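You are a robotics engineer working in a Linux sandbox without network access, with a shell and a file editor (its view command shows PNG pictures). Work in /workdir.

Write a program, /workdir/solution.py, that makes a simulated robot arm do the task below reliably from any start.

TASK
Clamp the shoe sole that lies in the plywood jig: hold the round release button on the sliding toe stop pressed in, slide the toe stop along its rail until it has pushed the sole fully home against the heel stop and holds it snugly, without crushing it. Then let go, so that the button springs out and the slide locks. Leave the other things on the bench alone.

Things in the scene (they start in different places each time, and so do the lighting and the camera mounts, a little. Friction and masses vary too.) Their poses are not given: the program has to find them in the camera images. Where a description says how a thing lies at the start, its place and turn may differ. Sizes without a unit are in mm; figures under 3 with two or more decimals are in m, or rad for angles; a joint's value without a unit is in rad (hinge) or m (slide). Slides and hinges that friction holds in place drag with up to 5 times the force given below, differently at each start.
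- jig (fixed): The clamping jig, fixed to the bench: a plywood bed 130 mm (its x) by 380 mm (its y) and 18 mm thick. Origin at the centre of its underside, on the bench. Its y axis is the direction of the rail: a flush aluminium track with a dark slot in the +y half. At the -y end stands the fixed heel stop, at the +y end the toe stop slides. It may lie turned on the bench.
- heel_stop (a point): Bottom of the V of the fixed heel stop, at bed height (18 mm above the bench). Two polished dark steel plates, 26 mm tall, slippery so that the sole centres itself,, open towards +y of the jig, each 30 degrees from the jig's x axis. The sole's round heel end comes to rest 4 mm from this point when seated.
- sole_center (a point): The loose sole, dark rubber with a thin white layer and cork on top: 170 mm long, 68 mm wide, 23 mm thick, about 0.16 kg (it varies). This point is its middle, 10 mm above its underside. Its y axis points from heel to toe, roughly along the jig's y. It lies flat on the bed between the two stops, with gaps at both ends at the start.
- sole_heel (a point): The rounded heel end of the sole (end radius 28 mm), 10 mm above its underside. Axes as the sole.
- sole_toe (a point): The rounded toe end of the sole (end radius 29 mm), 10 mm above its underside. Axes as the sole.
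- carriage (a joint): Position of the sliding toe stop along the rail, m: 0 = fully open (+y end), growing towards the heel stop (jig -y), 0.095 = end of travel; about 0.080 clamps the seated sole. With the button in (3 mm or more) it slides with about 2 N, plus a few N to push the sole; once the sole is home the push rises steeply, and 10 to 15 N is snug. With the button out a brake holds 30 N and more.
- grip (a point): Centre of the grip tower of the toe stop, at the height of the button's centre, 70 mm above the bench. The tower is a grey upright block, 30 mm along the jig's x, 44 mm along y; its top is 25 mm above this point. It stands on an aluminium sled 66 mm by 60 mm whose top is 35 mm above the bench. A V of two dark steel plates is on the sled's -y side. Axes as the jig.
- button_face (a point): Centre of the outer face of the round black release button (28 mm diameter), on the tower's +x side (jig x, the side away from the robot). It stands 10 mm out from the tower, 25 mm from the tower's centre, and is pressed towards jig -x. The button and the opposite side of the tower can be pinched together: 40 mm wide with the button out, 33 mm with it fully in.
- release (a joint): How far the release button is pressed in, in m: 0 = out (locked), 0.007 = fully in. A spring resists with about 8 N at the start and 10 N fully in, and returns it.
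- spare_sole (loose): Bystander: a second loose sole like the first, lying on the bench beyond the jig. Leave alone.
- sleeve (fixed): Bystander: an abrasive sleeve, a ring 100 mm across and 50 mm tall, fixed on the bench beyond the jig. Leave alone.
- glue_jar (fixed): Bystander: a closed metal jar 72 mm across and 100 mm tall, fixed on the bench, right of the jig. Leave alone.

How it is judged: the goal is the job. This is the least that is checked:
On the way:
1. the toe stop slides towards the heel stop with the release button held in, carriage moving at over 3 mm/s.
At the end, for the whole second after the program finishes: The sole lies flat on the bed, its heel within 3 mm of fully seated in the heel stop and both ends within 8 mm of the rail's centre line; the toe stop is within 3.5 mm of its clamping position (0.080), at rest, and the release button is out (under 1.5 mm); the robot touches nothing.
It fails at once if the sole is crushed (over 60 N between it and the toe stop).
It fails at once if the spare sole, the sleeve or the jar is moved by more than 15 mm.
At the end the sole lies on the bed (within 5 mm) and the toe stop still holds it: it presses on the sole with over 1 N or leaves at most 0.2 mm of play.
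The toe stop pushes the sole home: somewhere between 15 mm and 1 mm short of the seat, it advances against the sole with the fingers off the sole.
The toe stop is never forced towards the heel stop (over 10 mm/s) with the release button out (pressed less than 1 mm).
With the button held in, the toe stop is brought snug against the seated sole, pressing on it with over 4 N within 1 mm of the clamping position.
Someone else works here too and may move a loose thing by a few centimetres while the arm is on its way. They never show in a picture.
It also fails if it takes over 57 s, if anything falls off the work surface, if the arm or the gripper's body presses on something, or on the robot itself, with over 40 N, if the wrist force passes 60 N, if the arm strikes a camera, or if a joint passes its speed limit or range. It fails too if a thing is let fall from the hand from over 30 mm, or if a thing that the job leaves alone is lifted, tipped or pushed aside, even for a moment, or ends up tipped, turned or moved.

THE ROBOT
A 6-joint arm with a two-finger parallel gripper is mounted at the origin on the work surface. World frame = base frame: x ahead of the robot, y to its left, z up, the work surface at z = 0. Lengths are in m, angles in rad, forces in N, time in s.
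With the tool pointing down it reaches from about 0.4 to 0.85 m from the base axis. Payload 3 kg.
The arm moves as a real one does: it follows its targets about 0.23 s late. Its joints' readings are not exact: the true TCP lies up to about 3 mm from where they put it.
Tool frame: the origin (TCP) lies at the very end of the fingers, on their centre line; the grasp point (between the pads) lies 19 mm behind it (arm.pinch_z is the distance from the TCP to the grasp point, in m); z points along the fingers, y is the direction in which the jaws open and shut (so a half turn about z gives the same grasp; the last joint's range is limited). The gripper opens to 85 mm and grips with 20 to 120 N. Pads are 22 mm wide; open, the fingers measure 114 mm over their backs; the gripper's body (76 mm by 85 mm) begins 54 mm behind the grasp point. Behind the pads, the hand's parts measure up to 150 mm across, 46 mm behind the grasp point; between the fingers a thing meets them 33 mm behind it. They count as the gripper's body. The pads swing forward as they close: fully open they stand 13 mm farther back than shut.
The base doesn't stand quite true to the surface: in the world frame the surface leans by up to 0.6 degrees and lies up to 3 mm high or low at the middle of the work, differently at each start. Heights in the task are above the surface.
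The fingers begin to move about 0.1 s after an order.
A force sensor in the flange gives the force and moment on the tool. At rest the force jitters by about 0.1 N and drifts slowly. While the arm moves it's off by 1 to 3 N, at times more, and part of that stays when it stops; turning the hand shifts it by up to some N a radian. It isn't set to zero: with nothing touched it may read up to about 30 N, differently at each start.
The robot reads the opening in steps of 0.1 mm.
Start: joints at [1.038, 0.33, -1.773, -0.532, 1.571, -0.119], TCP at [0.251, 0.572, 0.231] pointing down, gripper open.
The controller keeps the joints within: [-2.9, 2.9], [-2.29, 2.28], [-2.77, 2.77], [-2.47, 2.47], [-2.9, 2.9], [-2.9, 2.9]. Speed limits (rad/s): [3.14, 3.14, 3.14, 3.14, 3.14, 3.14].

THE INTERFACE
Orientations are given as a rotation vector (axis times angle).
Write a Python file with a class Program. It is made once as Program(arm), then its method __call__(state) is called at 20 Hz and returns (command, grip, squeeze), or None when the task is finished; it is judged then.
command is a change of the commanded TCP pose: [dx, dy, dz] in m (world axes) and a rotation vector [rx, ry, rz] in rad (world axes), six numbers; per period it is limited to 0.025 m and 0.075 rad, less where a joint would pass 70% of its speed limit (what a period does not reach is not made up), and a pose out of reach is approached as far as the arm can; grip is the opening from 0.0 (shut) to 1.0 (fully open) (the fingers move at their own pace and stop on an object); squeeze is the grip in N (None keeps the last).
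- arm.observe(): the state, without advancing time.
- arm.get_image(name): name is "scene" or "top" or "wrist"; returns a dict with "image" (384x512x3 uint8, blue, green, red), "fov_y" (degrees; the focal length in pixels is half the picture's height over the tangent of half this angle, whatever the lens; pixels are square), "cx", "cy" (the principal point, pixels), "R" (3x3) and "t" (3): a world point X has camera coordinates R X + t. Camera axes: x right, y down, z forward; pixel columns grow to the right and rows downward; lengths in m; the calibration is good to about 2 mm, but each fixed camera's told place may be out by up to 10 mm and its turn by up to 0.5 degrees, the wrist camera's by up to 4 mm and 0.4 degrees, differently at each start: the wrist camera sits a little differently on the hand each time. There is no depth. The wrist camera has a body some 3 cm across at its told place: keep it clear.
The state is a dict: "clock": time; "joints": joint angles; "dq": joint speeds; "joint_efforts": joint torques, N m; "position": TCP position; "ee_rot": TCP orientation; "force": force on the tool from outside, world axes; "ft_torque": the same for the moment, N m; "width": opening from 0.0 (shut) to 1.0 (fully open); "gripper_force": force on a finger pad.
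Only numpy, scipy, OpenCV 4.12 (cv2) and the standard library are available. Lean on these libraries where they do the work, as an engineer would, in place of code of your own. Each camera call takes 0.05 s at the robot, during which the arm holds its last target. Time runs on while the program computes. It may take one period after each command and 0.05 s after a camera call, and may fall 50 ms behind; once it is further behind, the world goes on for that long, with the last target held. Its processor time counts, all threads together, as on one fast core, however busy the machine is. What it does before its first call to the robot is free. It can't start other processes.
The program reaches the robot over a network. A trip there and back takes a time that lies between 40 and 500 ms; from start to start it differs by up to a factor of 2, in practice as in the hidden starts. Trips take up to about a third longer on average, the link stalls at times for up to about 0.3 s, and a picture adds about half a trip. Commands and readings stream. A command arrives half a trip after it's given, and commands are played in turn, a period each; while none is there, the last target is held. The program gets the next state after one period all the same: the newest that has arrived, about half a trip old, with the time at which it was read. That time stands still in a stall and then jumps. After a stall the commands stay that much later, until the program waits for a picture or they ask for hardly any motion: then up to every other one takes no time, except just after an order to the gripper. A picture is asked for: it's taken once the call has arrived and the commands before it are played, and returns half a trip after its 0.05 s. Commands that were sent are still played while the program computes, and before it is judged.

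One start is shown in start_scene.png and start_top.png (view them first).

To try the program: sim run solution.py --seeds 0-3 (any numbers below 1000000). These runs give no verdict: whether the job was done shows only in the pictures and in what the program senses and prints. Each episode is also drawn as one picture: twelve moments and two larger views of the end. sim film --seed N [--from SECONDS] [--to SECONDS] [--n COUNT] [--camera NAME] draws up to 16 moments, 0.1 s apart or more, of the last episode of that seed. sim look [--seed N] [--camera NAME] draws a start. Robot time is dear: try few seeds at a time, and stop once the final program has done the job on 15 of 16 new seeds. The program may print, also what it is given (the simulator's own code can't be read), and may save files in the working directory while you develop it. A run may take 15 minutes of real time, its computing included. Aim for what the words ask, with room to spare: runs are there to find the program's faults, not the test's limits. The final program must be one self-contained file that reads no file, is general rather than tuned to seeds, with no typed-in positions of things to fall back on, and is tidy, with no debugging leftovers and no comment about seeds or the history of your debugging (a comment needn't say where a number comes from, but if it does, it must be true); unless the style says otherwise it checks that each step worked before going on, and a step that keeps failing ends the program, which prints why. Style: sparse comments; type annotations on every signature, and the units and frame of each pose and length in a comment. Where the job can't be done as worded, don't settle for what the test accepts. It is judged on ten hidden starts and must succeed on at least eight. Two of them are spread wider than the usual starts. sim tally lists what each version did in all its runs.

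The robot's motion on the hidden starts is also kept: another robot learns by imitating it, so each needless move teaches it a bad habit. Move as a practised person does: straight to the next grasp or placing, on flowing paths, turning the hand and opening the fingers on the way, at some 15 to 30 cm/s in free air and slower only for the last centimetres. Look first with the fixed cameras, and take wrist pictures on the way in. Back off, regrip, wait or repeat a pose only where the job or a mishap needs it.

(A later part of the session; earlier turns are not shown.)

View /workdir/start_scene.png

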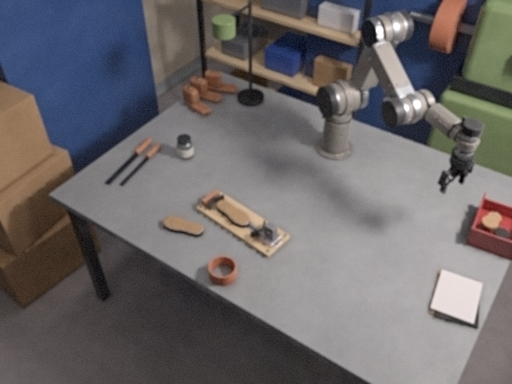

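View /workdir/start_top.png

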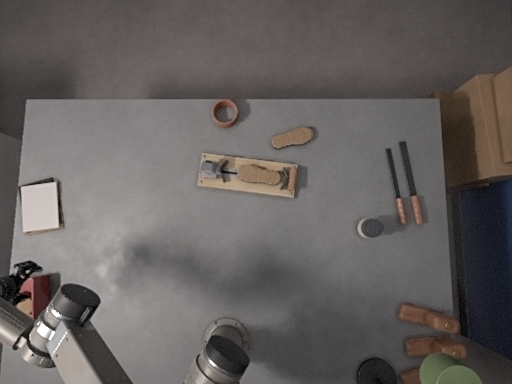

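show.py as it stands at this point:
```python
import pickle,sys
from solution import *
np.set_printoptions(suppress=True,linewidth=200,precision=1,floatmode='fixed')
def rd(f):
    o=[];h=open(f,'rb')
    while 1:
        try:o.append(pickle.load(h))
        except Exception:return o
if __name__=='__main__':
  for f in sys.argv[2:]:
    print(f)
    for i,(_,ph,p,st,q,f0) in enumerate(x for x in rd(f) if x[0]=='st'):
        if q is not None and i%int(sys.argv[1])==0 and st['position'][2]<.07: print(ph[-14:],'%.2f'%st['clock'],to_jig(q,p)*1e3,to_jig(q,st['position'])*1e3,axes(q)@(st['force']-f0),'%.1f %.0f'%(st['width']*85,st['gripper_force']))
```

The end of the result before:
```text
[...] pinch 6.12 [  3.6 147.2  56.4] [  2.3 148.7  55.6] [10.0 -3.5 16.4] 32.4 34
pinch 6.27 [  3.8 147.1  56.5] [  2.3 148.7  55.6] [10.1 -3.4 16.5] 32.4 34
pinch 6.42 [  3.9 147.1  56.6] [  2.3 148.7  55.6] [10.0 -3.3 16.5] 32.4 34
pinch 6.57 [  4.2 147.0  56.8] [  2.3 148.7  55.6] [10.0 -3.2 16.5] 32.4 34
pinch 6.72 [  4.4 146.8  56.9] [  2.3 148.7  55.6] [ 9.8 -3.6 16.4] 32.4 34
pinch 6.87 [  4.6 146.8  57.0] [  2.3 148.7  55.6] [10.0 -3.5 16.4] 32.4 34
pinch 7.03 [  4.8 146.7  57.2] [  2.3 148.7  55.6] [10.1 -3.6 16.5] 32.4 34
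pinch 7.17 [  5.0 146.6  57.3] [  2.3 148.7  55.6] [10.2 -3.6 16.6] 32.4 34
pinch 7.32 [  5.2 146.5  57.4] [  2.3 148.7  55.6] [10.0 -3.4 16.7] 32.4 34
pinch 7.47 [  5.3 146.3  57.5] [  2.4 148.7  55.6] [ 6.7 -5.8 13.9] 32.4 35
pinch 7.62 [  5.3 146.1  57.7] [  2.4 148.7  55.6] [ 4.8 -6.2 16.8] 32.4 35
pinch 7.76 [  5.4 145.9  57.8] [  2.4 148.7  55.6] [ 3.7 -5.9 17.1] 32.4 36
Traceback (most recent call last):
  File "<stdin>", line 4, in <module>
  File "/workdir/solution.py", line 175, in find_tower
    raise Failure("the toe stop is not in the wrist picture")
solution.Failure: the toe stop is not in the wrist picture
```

```bash
cd /workdir; cat > j.py <<'E'
from show import *
import glob
L=[x for x in rd('data/r_1799215329138812786.pkl') if x[0]=='st']
def line(ph,p,st,q,f0,j0,m0): print(str(ph)[-6:],'%.2f'%st['clock'],to_jig(q,p)*1e3,to_jig(q,st['position'])*1e3,axes(q)@(st['force']-f0),'M',axes(q)@(st['ft_torque']-m0),'q',(st['joints']-j0)*1e3,'tau',st['joint_efforts'])
j0=L[-20][3]['joints'];print(j0,L[-1][4]);m0=L[-50][3]['ft_torque']
for _,ph,p,st,q,f0 in L[-72:-40:3]+L[-22:]: line(ph,p,st,L[-1][4],L[-1][5],j0,m0)
d=pickle.load(open(glob.glob('data/p2*')[0],'rb'));L=d['log'];j0=L[110][2]['joints'];print(j0)
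for i in [92,99,110]+list(range(124,150,2))+[170,200,300,370,380,390,410,417,420,423,426,429]: line(*L[i],d['q'],d['f0'],j0,L[92][2]['ft_torque'])
cv2.imwrite('z.png',d['w2']['image'])
E
python3 j.py
```

```text
[ 0.1  0.7 -2.0 -1.1  1.6 -1.2] [ 0.6 -0.0 -0.0 -0.3]
pinch 3.45 [ -0.6 133.8 138.9] [ -4.7 147.1 173.1] [0.7 0.3 1.0] M [-0.0 -0.0  0.0] q [  33.8 -266.3   80.3  348.6   -1.2   45.1] tau [-16.2  -8.0  27.6 -14.0   1.6  -1.3]
pinch 3.60 [  0.9 129.5 115.0] [ -0.8 145.1 169.5] [0.6 1.5 1.8] M [ 0.0 -0.0  0.0] q [  28.4 -254.3   77.7  327.2   -1.2   38.9] tau [-16.4  -4.8   1.6 -13.9   1.9  -1.4]
pinch 3.75 [  1.4 128.1  90.7] [ -0.1 139.4 154.0] [-0.8  0.7  0.8] M [0.0 0.0 0.0] q [  19.0 -227.8   58.3  285.0    0.1   28.1] tau [-15.9  -6.2   3.5 -14.8   1.5  -1.4]
pinch 3.90 [  1.5 127.8  70.1] [  1.9 134.2 134.8] [-1.1  0.5 -0.6] M [-0.0  0.0  0.0] q [   9.9 -188.0   39.4  226.5    0.1   17.2] tau [-15.5  -5.5   2.5 -14.8   1.5  -1.3]
pinch 3.97 [  1.5 127.8  56.8] [  2.6 132.5 124.9] [ 0.2 -0.6  0.1] M [-0.0 -0.0  0.0] q [   6.9 -166.2   31.5  196.9    0.1   13.1] tau [-15.4  -6.2   2.3 -14.8   1.5  -1.3]
it_for 4.19 [  1.5 127.8  54.0] [  3.6 129.5  90.7] [ 0.3 -0.7 -0.5] M [-0.0 -0.0  0.0] q [  1.7 -86.5  12.3  98.5   0.1   4.6] tau [-15.2 -13.8   2.1 -13.8   1.5  -1.3]
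it_for 4.35 [  1.5 127.8  54.0] [  3.0 128.7  76.7] [-0.5 -0.2  0.4] M [-0.0  0.0  0.0] q [  0.8 -53.3   6.0  60.3   0.1   2.4] tau [-15.4 -11.7   0.8 -13.9   1.4  -1.3]
it_for 4.49 [  1.5 127.8  54.0] [  2.5 128.4  67.6] [ 0.0  0.3 -0.3] M [-0.0  0.0  0.0] q [  0.7 -30.9   2.7  35.3   0.1   1.3] tau [-15.5 -12.1   0.4 -13.8   1.4  -1.3]
it_for 4.64 [  1.5 127.8  54.0] [  1.9 128.2  59.1] [-0.2 -0.2  0.1] M [-0.0  0.0  0.0] q [  0.7 -10.2   0.7  13.9   0.1   0.4] tau [-15.4 -15.4   0.4 -13.4   1.4  -1.3]
it_for 4.79 [  1.5 127.8  55.0] [  1.8 128.1  55.9] [ 0.3 -0.6  1.3] M [-0.1 -0.0  0.0] q [ 0.7 -2.2  0.1  5.4  0.1  0.1] tau [-15.4 -14.8  -0.0 -13.3   1.3  -1.3]
it_for 4.95 [  1.5 127.8  55.0] [  1.7 128.1  55.0] [-0.1  0.5  0.8] M [-0.0  0.0  0.0] q [ 0.7  0.1 -0.2  2.9  0.1  0.0] tau [-15.4 -15.2  -0.1 -13.2   1.3  -1.3]
pinch 5.94 [  3.5 128.5  55.7] [  2.7 128.0  55.8] [14.6  3.8 12.9] M [ 0.5 -2.3 -0.1] q [ 0.0 -0.0  0.0  0.0  0.0 -0.0] tau [-13.5 -22.3  13.6  -0.4   1.2  -1.4]
pinch 6.00 [  3.6 128.5  55.7] [  2.6 128.0  55.8] [14.8  3.6 12.5] M [ 0.5 -2.3 -0.1] q [-0.0  0.0 -0.0  0.0  0.0 -0.0] tau [-13.5 -21.9  14.7   0.0   1.2  -1.3]
pinch 6.04 [  3.7 128.5  55.8] [  2.7 128.0  55.8] [14.8  3.6 12.7] M [ 0.6 -2.3 -0.1] q [0.0 0.0 0.0 0.0 0.0 0.0] tau [-13.6 -21.6  15.8   0.4   1.2  -1.4]
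pinch 6.09 [  3.8 128.5  55.8] [  2.7 128.0  55.8] [14.9  3.6 12.6] M [ 0.5 -2.3 -0.1] q [-0.0 -0.0  0.0  0.0  0.0 -0.0] tau [-13.6 -21.1  17.2   1.0   1.2  -1.4]
pinch 6.14 [  3.8 128.5  55.8] [  2.7 128.0  55.8] [14.8  3.5 12.4] M [ 0.6 -2.3 -0.1] q [-0.0  0.0  0.0  0.0  0.0 -0.0] tau [-13.7 -20.7  18.9   1.6   1.2  -1.4]
pinch 6.20 [  3.9 128.6  55.8] [  2.7 128.0  55.8] [14.8  3.7 12.7] M [ 0.5 -2.3 -0.1] q [-0.0 -0.0  0.0  0.0  0.0 -0.0] tau [-13.7 -20.1  20.7   2.4   1.2  -1.4]
pinch 6.25 [  4.0 128.6  55.9] [  2.7 128.0  55.8] [14.7  3.3 12.6] M [ 0.5 -2.3 -0.1] q [-0.0  0.0  0.0 -0.0  0.0 -0.0] tau [-13.7 -19.7  22.3   3.0   1.2  -1.4]
slide 6.30 [  4.0 128.5  55.9] [  2.7 128.0  55.8] [9.3 0.9 9.9] M [ 0.0 -1.2 -0.0] q [-0.0  0.0  0.2  0.1 -0.0 -0.0] tau [-13.7 -19.3  22.7   3.6   1.2  -1.4]
slide 6.35 [  4.0 128.2  55.9] [  2.7 128.0  55.8] [9.2 0.6 9.8] M [ 0.0 -1.3 -0.1] q [-0.0  0.0  0.2  0.1 -0.0 -0.0] tau [-13.8 -18.9  24.0   4.1   1.2  -1.4]
slide 6.39 [  4.1 127.6  55.9] [  2.7 128.0  55.8] [ 9.3  0.8 10.0] M [ 0.1 -1.3 -0.1] q [ 0.0  0.0  0.2  0.1 -0.0 -0.0] tau [-13.8 -18.7  25.0   4.5   1.2  -1.4]
slide 6.45 [  4.1 126.9  56.0] [  2.7 128.0  55.8] [9.4 0.8 9.9] M [ 0.1 -1.3 -0.1] q [-0.0  0.0  0.2  0.1 -0.0 -0.0] tau [-13.8 -18.3  26.1   5.0   1.2  -1.4]
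slide 6.50 [  4.2 126.1  56.0] [  2.7 128.0  55.8] [9.3 0.8 9.8] M [ 0.1 -1.3 -0.1] q [ 0.0  0.0  0.2  0.1 -0.0 -0.0] tau [-13.9 -18.0  27.0   5.3   1.2  -1.4]
slide 6.54 [  4.2 125.0  56.0] [  2.8 128.0  55.9] [ 4.2 -1.7  7.5] M [-0.4 -0.3 -0.1] q [-0.0  0.0  0.4  0.2 -0.0 -0.0] tau [-14.0 -17.9  26.8   5.6   1.3  -1.4]
slide 6.59 [  4.2 123.8  56.1] [  2.7 128.0  55.8] [ 7.1  0.1 12.4] M [-0.1 -0.9 -0.1] q [ 0.0  0.0  0.5  0.6 -0.0 -0.0] tau [-14.4 -18.2  27.1   5.0   1.2  -1.4]
slide 6.64 [  4.3 122.4  56.1] [  2.7 128.0  55.8] [ 7.3  0.1 12.4] M [-0.1 -0.9 -0.1] q [-0.0  0.0  0.5  0.6 -0.0 -0.0] tau [-15.5 -18.9  26.8   5.1   1.2  -1.5]
slide 6.69 [  4.4 121.0  56.1] [  2.7 128.0  55.8] [ 7.4  0.1 12.4] M [-0.1 -0.9 -0.0] q [ 0.0  0.0  0.5  0.6 -0.0 -0.0] tau [-17.4 -20.2  25.9   5.0   1.2  -1.6]
slide 6.75 [  4.3 119.4  56.2] [  2.8 127.9  55.8] [ 4.0  4.3 13.3] M [ 0.6 -0.3 -0.1] q [-0.3  0.0  0.4  0.6  0.6 -0.7] tau [-16.6 -22.5  23.8   4.7   0.9  -1.5]
slide 6.79 [  4.3 117.6  56.2] [  2.8 128.0  55.8] [ 3.0  4.5 13.7] M [ 0.7 -0.1 -0.2] q [-0.5  0.0  0.4  0.6  1.0 -1.5] tau [-16.9 -24.8  21.6   4.2   0.9  -1.5]
slide 6.84 [  4.1 115.8  56.3] [  2.8 127.8  55.8] [-3.0  5.7 16.7] M [ 0.7  1.1 -0.2] q [-1.1  0.0  0.4  0.7  2.0 -2.2] tau [-19.4 -28.2  17.9   3.3   0.4  -1.6]
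slide 6.90 [  3.8 113.9  56.4] [  2.9 127.7  55.8] [-11.5   5.4  20.8] M [ 0.6  2.6 -0.2] q [-1.8  0.0  0.4  0.7  3.4 -3.5] tau [-22.2 -33.1  12.5   2.0  -0.2  -1.6]
slide 6.94 [  3.4 111.9  56.5] [  3.0 127.6  55.7] [-19.2   5.3  24.7] M [ 0.6  4.0 -0.3] q [-2.5 -0.0  0.3  0.8  4.5 -4.6] tau [-24.6 -37.1   8.0   0.9  -0.6  -1.7]
 7.00 [  3.4 111.9  56.5] [  3.1 127.4  55.7] [-30.6   4.9  29.7] M [ 0.4  6.1 -0.3] q [-3.5 -0.0  0.3  0.8  6.3 -6.3] tau [-28.2 -43.4   0.8  -0.8  -1.3  -1.8]
[ 0.3  0.8 -1.7 -0.9  1.6 -1.1]
2 5.56 [  1.5 148.0  53.0] [  1.9 148.1  54.0] [ 0.4 -0.6  0.4] M [0.0 0.0 0.0] q [ 0.1 -0.4  0.2  4.1 -1.5  0.0] tau [-14.5 -20.4   2.2 -13.3   1.1  -1.3]
2 5.92 [  1.5 148.0  53.0] [  2.8 148.1  54.5] [ 9.8 -1.3 11.8] M [-0.1 -1.8 -0.0] q [-0.5  0.1  0.0  0.2 -1.8  0.0] tau [-12.7 -20.0   2.0  -7.9   0.9  -1.4]
2 6.46 [  1.5 148.0  53.0] [  2.4 148.8  54.6] [-8.2 -3.3 32.3] M [-0.7  2.0  0.1] q [0.0 0.0 0.0 0.0 0.0 0.0] tau [-12.7 -19.9   2.1  -8.4   0.3  -1.4]
3 7.16 [  1.4 143.0  53.0] [  2.4 148.8  54.6] [-8.5 -3.6 32.5] M [-0.7  2.0  0.1] q [ 0.0 -0.0  0.0 -0.0  0.0  0.0] tau [-12.7 -19.9   2.0  -8.4   0.3  -1.4]
3 7.26 [  1.3 141.0  53.0] [  2.4 148.8  54.6] [-8.5 -3.7 32.2] M [-0.7  2.0  0.1] q [ 0.0 -0.0 -0.0 -0.0 -0.0  0.0] tau [-13.9 -21.4   0.7  -8.7   0.3  -1.4]
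3 7.36 [  1.3 139.0  53.0] [  2.5 148.8  54.7] [-10.9  -4.7  29.3] M [-1.0  2.5 -0.1] q [ 0.0  0.0 -0.0 -0.3  0.0 -1.1] tau [-19.4 -28.2  -7.1  -9.1   0.3  -1.3]
3 7.46 [  1.2 137.0  53.0] [  2.4 148.6  54.6] [-4.9  5.6 31.1] M [ 0.9  1.5 -0.2] q [-0.5 -0.0 -1.9 -3.5  1.1 -2.3] tau [-21.8 -38.0  -9.1  -6.8  -0.1  -1.5]
3 7.54 [  1.2 135.0  53.0] [  2.5 148.0  54.5] [-10.6   5.8  45.3] M [ 0.9  2.6 -0.2] q [-1.7 -0.1 -4.1 -6.7  2.2 -4.1] tau [-23.5 -47.1 -12.3  -4.9  -0.5  -1.5]
3 7.64 [  1.1 133.0  53.0] [  2.5 146.9  54.4] [-10.5   5.9  48.1] M [ 0.9  2.5 -0.2] q [ -3.5  -1.0  -7.5 -10.0   3.1  -6.5] tau [-23.8 -47.1 -13.7  -4.1  -0.8  -1.5]
3 7.75 [  1.0 131.0  53.0] [  2.5 144.8  54.4] [-10.2   5.6  48.2] M [ 0.9  2.5 -0.2] q [ -6.3  -2.9 -12.2 -12.7   3.0  -9.2] tau [-23.4 -47.2 -13.7  -4.0  -0.8  -1.5]
3 7.86 [  1.0 129.0  53.0] [  2.5 142.6  54.4] [-9.4  5.4 47.2] M [ 0.9  2.3 -0.2] q [ -9.1  -4.9 -17.0 -15.5   3.0 -12.0] tau [-23.1 -47.3 -13.8  -4.0  -0.8  -1.5]
3 7.96 [  0.9 127.0  53.0] [  2.5 140.5  54.4] [-9.3  6.1 47.1] M [ 1.0  2.2 -0.2] q [-11.8  -6.7 -21.4 -18.1   3.0 -14.6] tau [-22.8 -47.4 -13.9  -4.0  -0.8  -1.5]
3 8.06 [  0.9 125.0  53.0] [  2.5 138.5  54.4] [-7.9  6.2 47.1] M [ 0.9  2.1 -0.1] q [-14.5  -8.6 -25.9 -20.7   3.0 -17.3] tau [-22.5 -47.6 -14.0  -4.0  -0.8  -1.5]
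3 8.16 [  0.8 123.0  53.0] [  2.4 136.4  54.3] [-7.5  6.1 46.8] M [ 1.0  2.0 -0.2] q [-17.2 -10.5 -30.3 -23.3   3.0 -19.9] tau [-22.2 -47.7 -14.1  -4.0  -0.8  -1.5]
3 8.25 [  0.8 121.0  53.0] [  2.4 134.5  54.3] [-6.8  6.4 46.1] M [ 1.0  1.8 -0.2] q [-19.7 -12.1 -34.4 -25.6   3.0 -22.4] tau [-21.9 -47.9 -14.2  -3.9  -0.8  -1.4]
3 8.36 [  0.8 119.0  53.0] [  2.4 132.3  54.3] [-5.4  5.9 45.7] M [ 1.0  1.6 -0.1] q [-22.6 -14.1 -39.1 -28.4   3.0 -25.2] tau [-21.7 -48.0 -14.3  -3.9  -0.8  -1.5]
3 9.46 [ 0.6 97.0 53.0] [  2.4 109.8  54.1] [-1.7  6.1 42.0] M [ 1.0  0.8 -0.1] q [-52.9 -33.1 -85.2 -55.1   2.9 -55.0] tau [-19.8 -49.0 -14.8  -3.9  -0.8  -1.4]
3 10.96 [ 0.5 82.3 53.0] [ 2.4 86.4 53.9] [-0.1  5.7 41.0] M [ 1.0  0.5 -0.1] q [ -85.5  -51.4 -129.8  -81.0    2.9  -87.5] tau [-19.1 -49.2 -14.6  -3.9  -0.7  -1.4]
3 15.97 [ 0.5 72.3 53.0] [ 2.4 76.4 53.8] [ 0.1  5.8 39.3] M [ 1.1  0.4 -0.1] q [ -99.9  -58.8 -148.0  -91.6    2.9 -101.8] tau [-19.1 -49.4 -14.6  -4.0  -0.8  -1.4]
3 19.44 [ 0.6 65.3 53.0] [ 2.4 69.5 53.8] [ 0.2  6.6 39.5] M [ 1.2  0.5 -0.1] q [-109.8  -63.7 -160.1  -98.6    2.9 -111.9] tau [-19.6 -49.4 -14.5  -4.1  -0.7  -1.4]
3 19.97 [ 0.7 64.3 53.0] [ 2.3 69.1 53.8] [ 6.9 15.3 33.3] M [ 2.8 -0.8 -0.2] q [-110.5  -64.1 -161.4 -100.0    3.1 -113.1] tau [-23.0 -51.9 -16.4  -3.6  -0.8  -1.5]
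4 20.46 [ 0.9 63.6 53.0] [ 2.3 68.9 53.8] [11.3 21.6 28.5] M [ 3.8 -1.7 -0.2] q [-111.2  -64.2 -162.2 -101.0    4.8 -114.6] tau [-25.4 -54.0 -17.9  -3.3  -1.4  -1.5]
5 21.46 [ 0.9 63.6 53.0] [ 2.3 68.9 53.8] [11.5 24.0 29.3] M [ 4.2 -1.7 -0.2] q [-111.6  -64.2 -162.5 -101.5    5.7 -115.6] tau [-27.0 -55.2 -18.5  -3.0  -1.7  -1.6]
5 21.81 [ 0.9 63.6 53.0] [ 0.5 66.3 51.5] [ 2.9  2.2 -2.4] M [ 0.3 -0.4 -0.0] q [-114.2  -64.0 -167.7 -100.9    5.0 -116.7] tau [-16.1 -55.1  -0.0  -3.0  -1.7  -1.1]
5 21.96 [ 0.9 63.6 53.0] [ 0.6 64.9 51.1] [-0.0  0.2  0.6] M [ 0.1  0.1 -0.0] q [-115.2  -64.0 -168.8 -100.9    2.0 -116.7] tau [-15.8 -74.2   0.6   2.1  -1.5  -1.0]
5 22.11 [ 0.9 63.6 53.0] [ 0.6 64.2 51.5] [-0.6  0.5  0.6] M [ 0.0  0.1 -0.1] q [-115.6  -65.8 -168.8  -97.9    0.3 -116.7] tau [-15.9 -77.0   0.6   1.9  -1.5  -0.9]
5 22.27 [ 0.9 63.6 53.0] [ 0.9 64.0 52.7] [-0.4  0.7  0.3] M [ 0.1  0.1 -0.1] q [-115.7  -68.4 -168.8  -96.2   -0.7 -116.7] tau [-15.9 -76.6   0.7   2.0  -1.5  -0.7]
5 22.41 [ 0.9 63.6 56.4] [ 1.0 63.9 53.3] [-0.2  0.3  0.7] M [ 0.1  0.0 -0.1] q [-115.7  -69.5 -168.8  -95.4   -1.2 -116.7] tau [-15.9 -76.7   0.7   2.1  -1.5  -0.6]
```

```bash
cd /workdir; cat > ident.py <<'E'
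from show import *
import glob
np.set_printoptions(precision=4)
runs=[[(x[1],x[2],x[3]) for x in rd(f) if x[0]=='st'] for f in sorted(glob.glob('data/r_*'))[:2]]
runs.append(pickle.load(open(glob.glob('data/p2*')[0],'rb'))['log'])
Q=np.array([x[2]['joints'] for r in runs for x in r]);P=np.array([x[2]['position'] for r in runs for x in r]);Z=Rotation.from_rotvec([x[2]['ee_rot'] for r in runs for x in r]).apply(UP)
def fk(k,Q,Z):
    a,b,d,o,h,L=k;p=Q[:,1]-Q[:,2];w=p+Q[:,3]
    r=a*np.sin(Q[:,1])+b*np.sin(p)+d*np.sin(w);z=h+a*np.cos(Q[:,1])+b*np.cos(p)+d*np.cos(w);c,s=np.cos(Q[:,0]),np.sin(Q[:,0])
    return np.c_[r*c-o*s,r*s+o*c,z]+L*Z
s=least_squares(lambda k:(fk(k,Q,Z)-P).ravel(),[.4,.4,.1,.1,.2,.3]);k=s.x;print(k,abs(s.fun).max())
def ik(p,q):
    f=lambda x:np.array([[*x,np.pi/2-x[1]+x[2]]])
    return f(least_squares(lambda x:(fk(k,f(x),-UP)-p)[0],q[:3]).x)[0]
if __name__=='__main__':
  W=1500;im=np.full((1200,W,3),255,np.uint8)
  x0=0
  for r in runs:
    if len(r)>300: r=r[:160]+r[365:]
    T=np.array([ik(x[1],x[2]['joints']) for x in r]);q=np.array([x[2]['joints'][:4] for x in r]);tau=np.array([x[2]['joint_efforts'][:4] for x in r])
    for j in range(4):
        xs=x0+np.arange(len(r))*2.6;sc=[5,1.7,4,8][j]
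        cv2.line(im,(0,150+300*j),(W,150+300*j),(200,200,200))
        cv2.polylines(im,[np.c_[xs,150+300*j-tau[:,j]*sc].astype(np.int32)],0,(255,0,0))
        cv2.polylines(im,[np.c_[xs,150+300*j-np.tanh(np.gradient(q[:,j])/.002)*60].astype(np.int32)],0,(0,160,0))
    x0+=len(r)*2.6+10
    print()
    for i in range(85,len(r),6): print(i,r[i][0],np.round((T[i-9]-q[i])*1e3,1).tolist(),np.round((q[i]-q[i-6])*1e3,1).tolist(),np.round(tau[i],1).tolist())
  cv2.imwrite('z.png',im)
E
python3 ident.py
```

View /workdir/z.png

```text
[0.3619 0.3148 0.2320 0.0742 0.2755 0.2269] 4.440892098500626e-16

85 pinch/wait_for [0.1, 5.9, -0.8, -5.8] [-0.1, 35.6, -3.5, -37.3] [-15.4, -15.0, 0.0, -13.3]
91 pinch/wait_for [0.1, 1.9, -0.4, -1.5] [0.0, 3.9, -0.4, -4.3] [-15.4, -21.1, -0.4, -12.0]
97 pinch [0.8, -0.6, -0.6, 4.0] [-0.7, -0.1, 0.2, -2.9] [-13.2, -26.0, -0.5, -6.2]
103 pinch [0.8, -0.4, 0.8, 5.2] [-0.0, -0.0, 0.0, -0.0] [-13.4, -24.0, 7.3, -3.1]
109 pinch [0.7, 0.1, 3.6, 7.6] [0.0, -0.0, -0.0, -0.0] [-13.5, -22.3, 13.6, -0.4]
115 pinch [0.7, 0.4, 5.6, 9.2] [-0.0, 0.0, -0.0, -0.0] [-13.7, -19.7, 22.3, 3.0]
121 slide [0.6, 0.7, 7.6, 11.0] [0.0, 0.0, 0.4, 0.2] [-14.0, -17.9, 26.8, 5.6]
127 slide [0.2, 0.1, 7.0, 10.6] [-1.1, -0.0, 0.0, 0.5] [-19.4, -28.2, 17.9, 3.3]

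85 pinch [0.3, -0.7, -0.6, 3.6] [0.2, 0.0, 0.0, -2.3] [15.4, -30.6, 2.1, -7.5]
91 pinch [0.3, -0.7, -0.6, 3.6] [-0.0, -0.0, -0.0, -0.0] [15.0, -31.8, 2.5, -6.9]
97 pinch [-0.5, -1.0, 0.9, 5.4] [-0.0, 0.0, 0.0, 0.0] [12.6, -33.5, 6.7, -4.5]
103 pinch [-0.8, -1.1, 1.3, 5.9] [0.0, 0.0, 0.0, 0.0] [11.4, -34.4, 9.0, -3.2]
109 pinch [-1.5, -1.3, 2.6, 7.5] [-0.0, -0.0, -0.0, -0.0] [9.3, -35.8, 12.7, -1.1]
115 pinch [-1.8, -1.5, 3.3, 8.3] [-0.0, 0.0, -0.0, -0.0] [7.8, -36.8, 15.4, 0.5]
121 pinch [-2.5, -1.7, 4.5, 9.7] [0.0, 0.0, -0.0, -0.0] [5.9, -38.0, 18.8, 2.5]
127 pinch [-2.9, -1.9, 5.3, 10.6] [0.0, -0.0, 0.0, 0.0] [4.3, -39.0, 21.8, 4.1]
133 pinch [-3.5, -2.0, 6.3, 11.9] [-0.0, -0.0, -0.0, -0.0] [2.5, -40.2, 25.3, 6.1]
139 pinch [-4.0, -2.2, 6.6, 11.9] [0.0, 0.0, 0.6, 1.1] [0.8, -41.2, 25.3, 5.8]
145  [-4.5, -2.4, 7.0, 11.7] [0.0, 0.0, 0.7, 1.3] [-1.0, -42.9, 26.2, 5.8]

85 1 [0.3, 11.6, -2.9, -13.9] [-1.2, 64.0, -8.7, -72.0] [-15.6, -22.2, 3.1, -13.4]
91 2 [0.5, 1.7, -0.8, -1.6] [-0.2, 11.8, -2.2, -14.2] [-14.8, -20.4, 2.3, -13.3]
97 2 [0.5, 0.9, -0.3, -0.5] [-0.0, 0.8, -0.4, -1.1] [-13.3, -20.3, 2.2, -13.3]
103 2 [0.6, 1.1, -0.5, 3.0] [-0.1, -0.1, 0.1, -3.4] [-12.7, -19.9, 2.1, -8.4]
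109 2 [0.6, 1.1, -0.5, 3.0] [0.0, -0.0, -0.0, 0.0] [-12.7, -19.9, 2.1, -8.4]
115 2 [0.6, 1.1, -0.5, 3.0] [-0.0, -0.0, 0.0, -0.0] [-12.7, -19.9, 2.1, -8.4]
121 3 [0.6, 1.1, -0.5, 3.0] [0.0, 0.0, -0.0, 0.0] [-12.7, -19.9, 2.1, -8.4]
127 3 [0.6, 1.1, -0.5, 3.0] [-0.0, 0.0, 0.0, -0.0] [-16.3, -24.3, -2.5, -9.4]
133 3 [-3.1, -3.4, -5.8, 5.5] [-2.8, -0.4, -6.2, -9.2] [-24.7, -47.1, -13.5, -3.9]
139 3 [-3.2, -3.7, -6.3, 5.4] [-7.7, -5.4, -13.0, -7.6] [-22.9, -47.4, -13.8, -4.0]
145 3 [-3.0, -3.8, -6.4, 5.4] [-8.1, -5.6, -13.3, -7.8] [-22.1, -47.8, -14.1, -4.0]
151 3 [-2.7, -3.9, -6.4, 5.4] [-8.2, -5.4, -13.1, -7.6] [-21.3, -48.3, -14.3, -3.9]
157 3 [-2.3, -3.9, -6.1, 5.6] [-8.4, -5.4, -13.2, -7.6] [-20.7, -48.6, -14.5, -3.9]
163 3 [64.0, 32.2, 82.4, 57.0] [-74.4, -41.3, -100.9, -58.6] [-19.6, -49.4, -14.5, -4.1]
169 3 [-1.9, -4.2, -5.4, 5.6] [-0.7, -0.4, -1.0, -0.7] [-20.8, -50.2, -15.1, -3.9]
175 3 [-2.6, -4.5, -5.8, 5.8] [-0.2, -0.2, -0.7, -0.8] [-23.0, -51.9, -16.4, -3.6]
181 3 [-3.0, -4.7, -6.2, 6.0] [-0.5, -0.1, -0.5, -0.7] [-24.0, -53.1, -17.3, -3.4]
187 4 [-3.5, -5.0, -6.4, 6.2] [-0.5, -0.0, -0.4, -0.5] [-25.3, -54.5, -18.1, -3.2]
193 4 [-3.9, -5.1, -6.5, 6.3] [-0.2, -0.0, -0.2, -0.3] [-26.9, -55.1, -18.4, -3.0]
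199 4 [-3.9, -5.1, -6.4, 6.4] [-0.0, -0.0, -0.0, -0.0] [-27.0, -55.2, -18.5, -3.0]
205 5 [-3.9, -5.1, -6.4, 6.4] [-0.0, -0.0, 0.0, 0.0] [-27.0, -55.2, -18.5, -3.0]
211 5 [-2.0, -5.3, -2.6, 5.8] [-1.9, 0.2, -3.9, 0.5] [-17.6, -55.1, -2.8, -3.0]
217 5 [-0.0, -4.4, -0.2, 3.6] [-2.0, -0.8, -2.4, 2.2] [-15.8, -77.7, 0.6, 1.7]
223 5 [0.1, -0.1, -0.2, 0.5] [-0.1, -4.3, -0.0, 3.2] [-15.9, -76.7, 0.7, 2.0]
229 5 [0.1, 0.8, -0.2, -0.4] [-0.0, -1.0, 0.0, 0.9] [-15.9, -77.3, 0.7, 2.1]
235 5 [0.1, -0.6, 0.8, 0.3] [-0.0, -28.8, -0.0, 30.6] [-15.8, -82.3, 9.6, 3.2]
```

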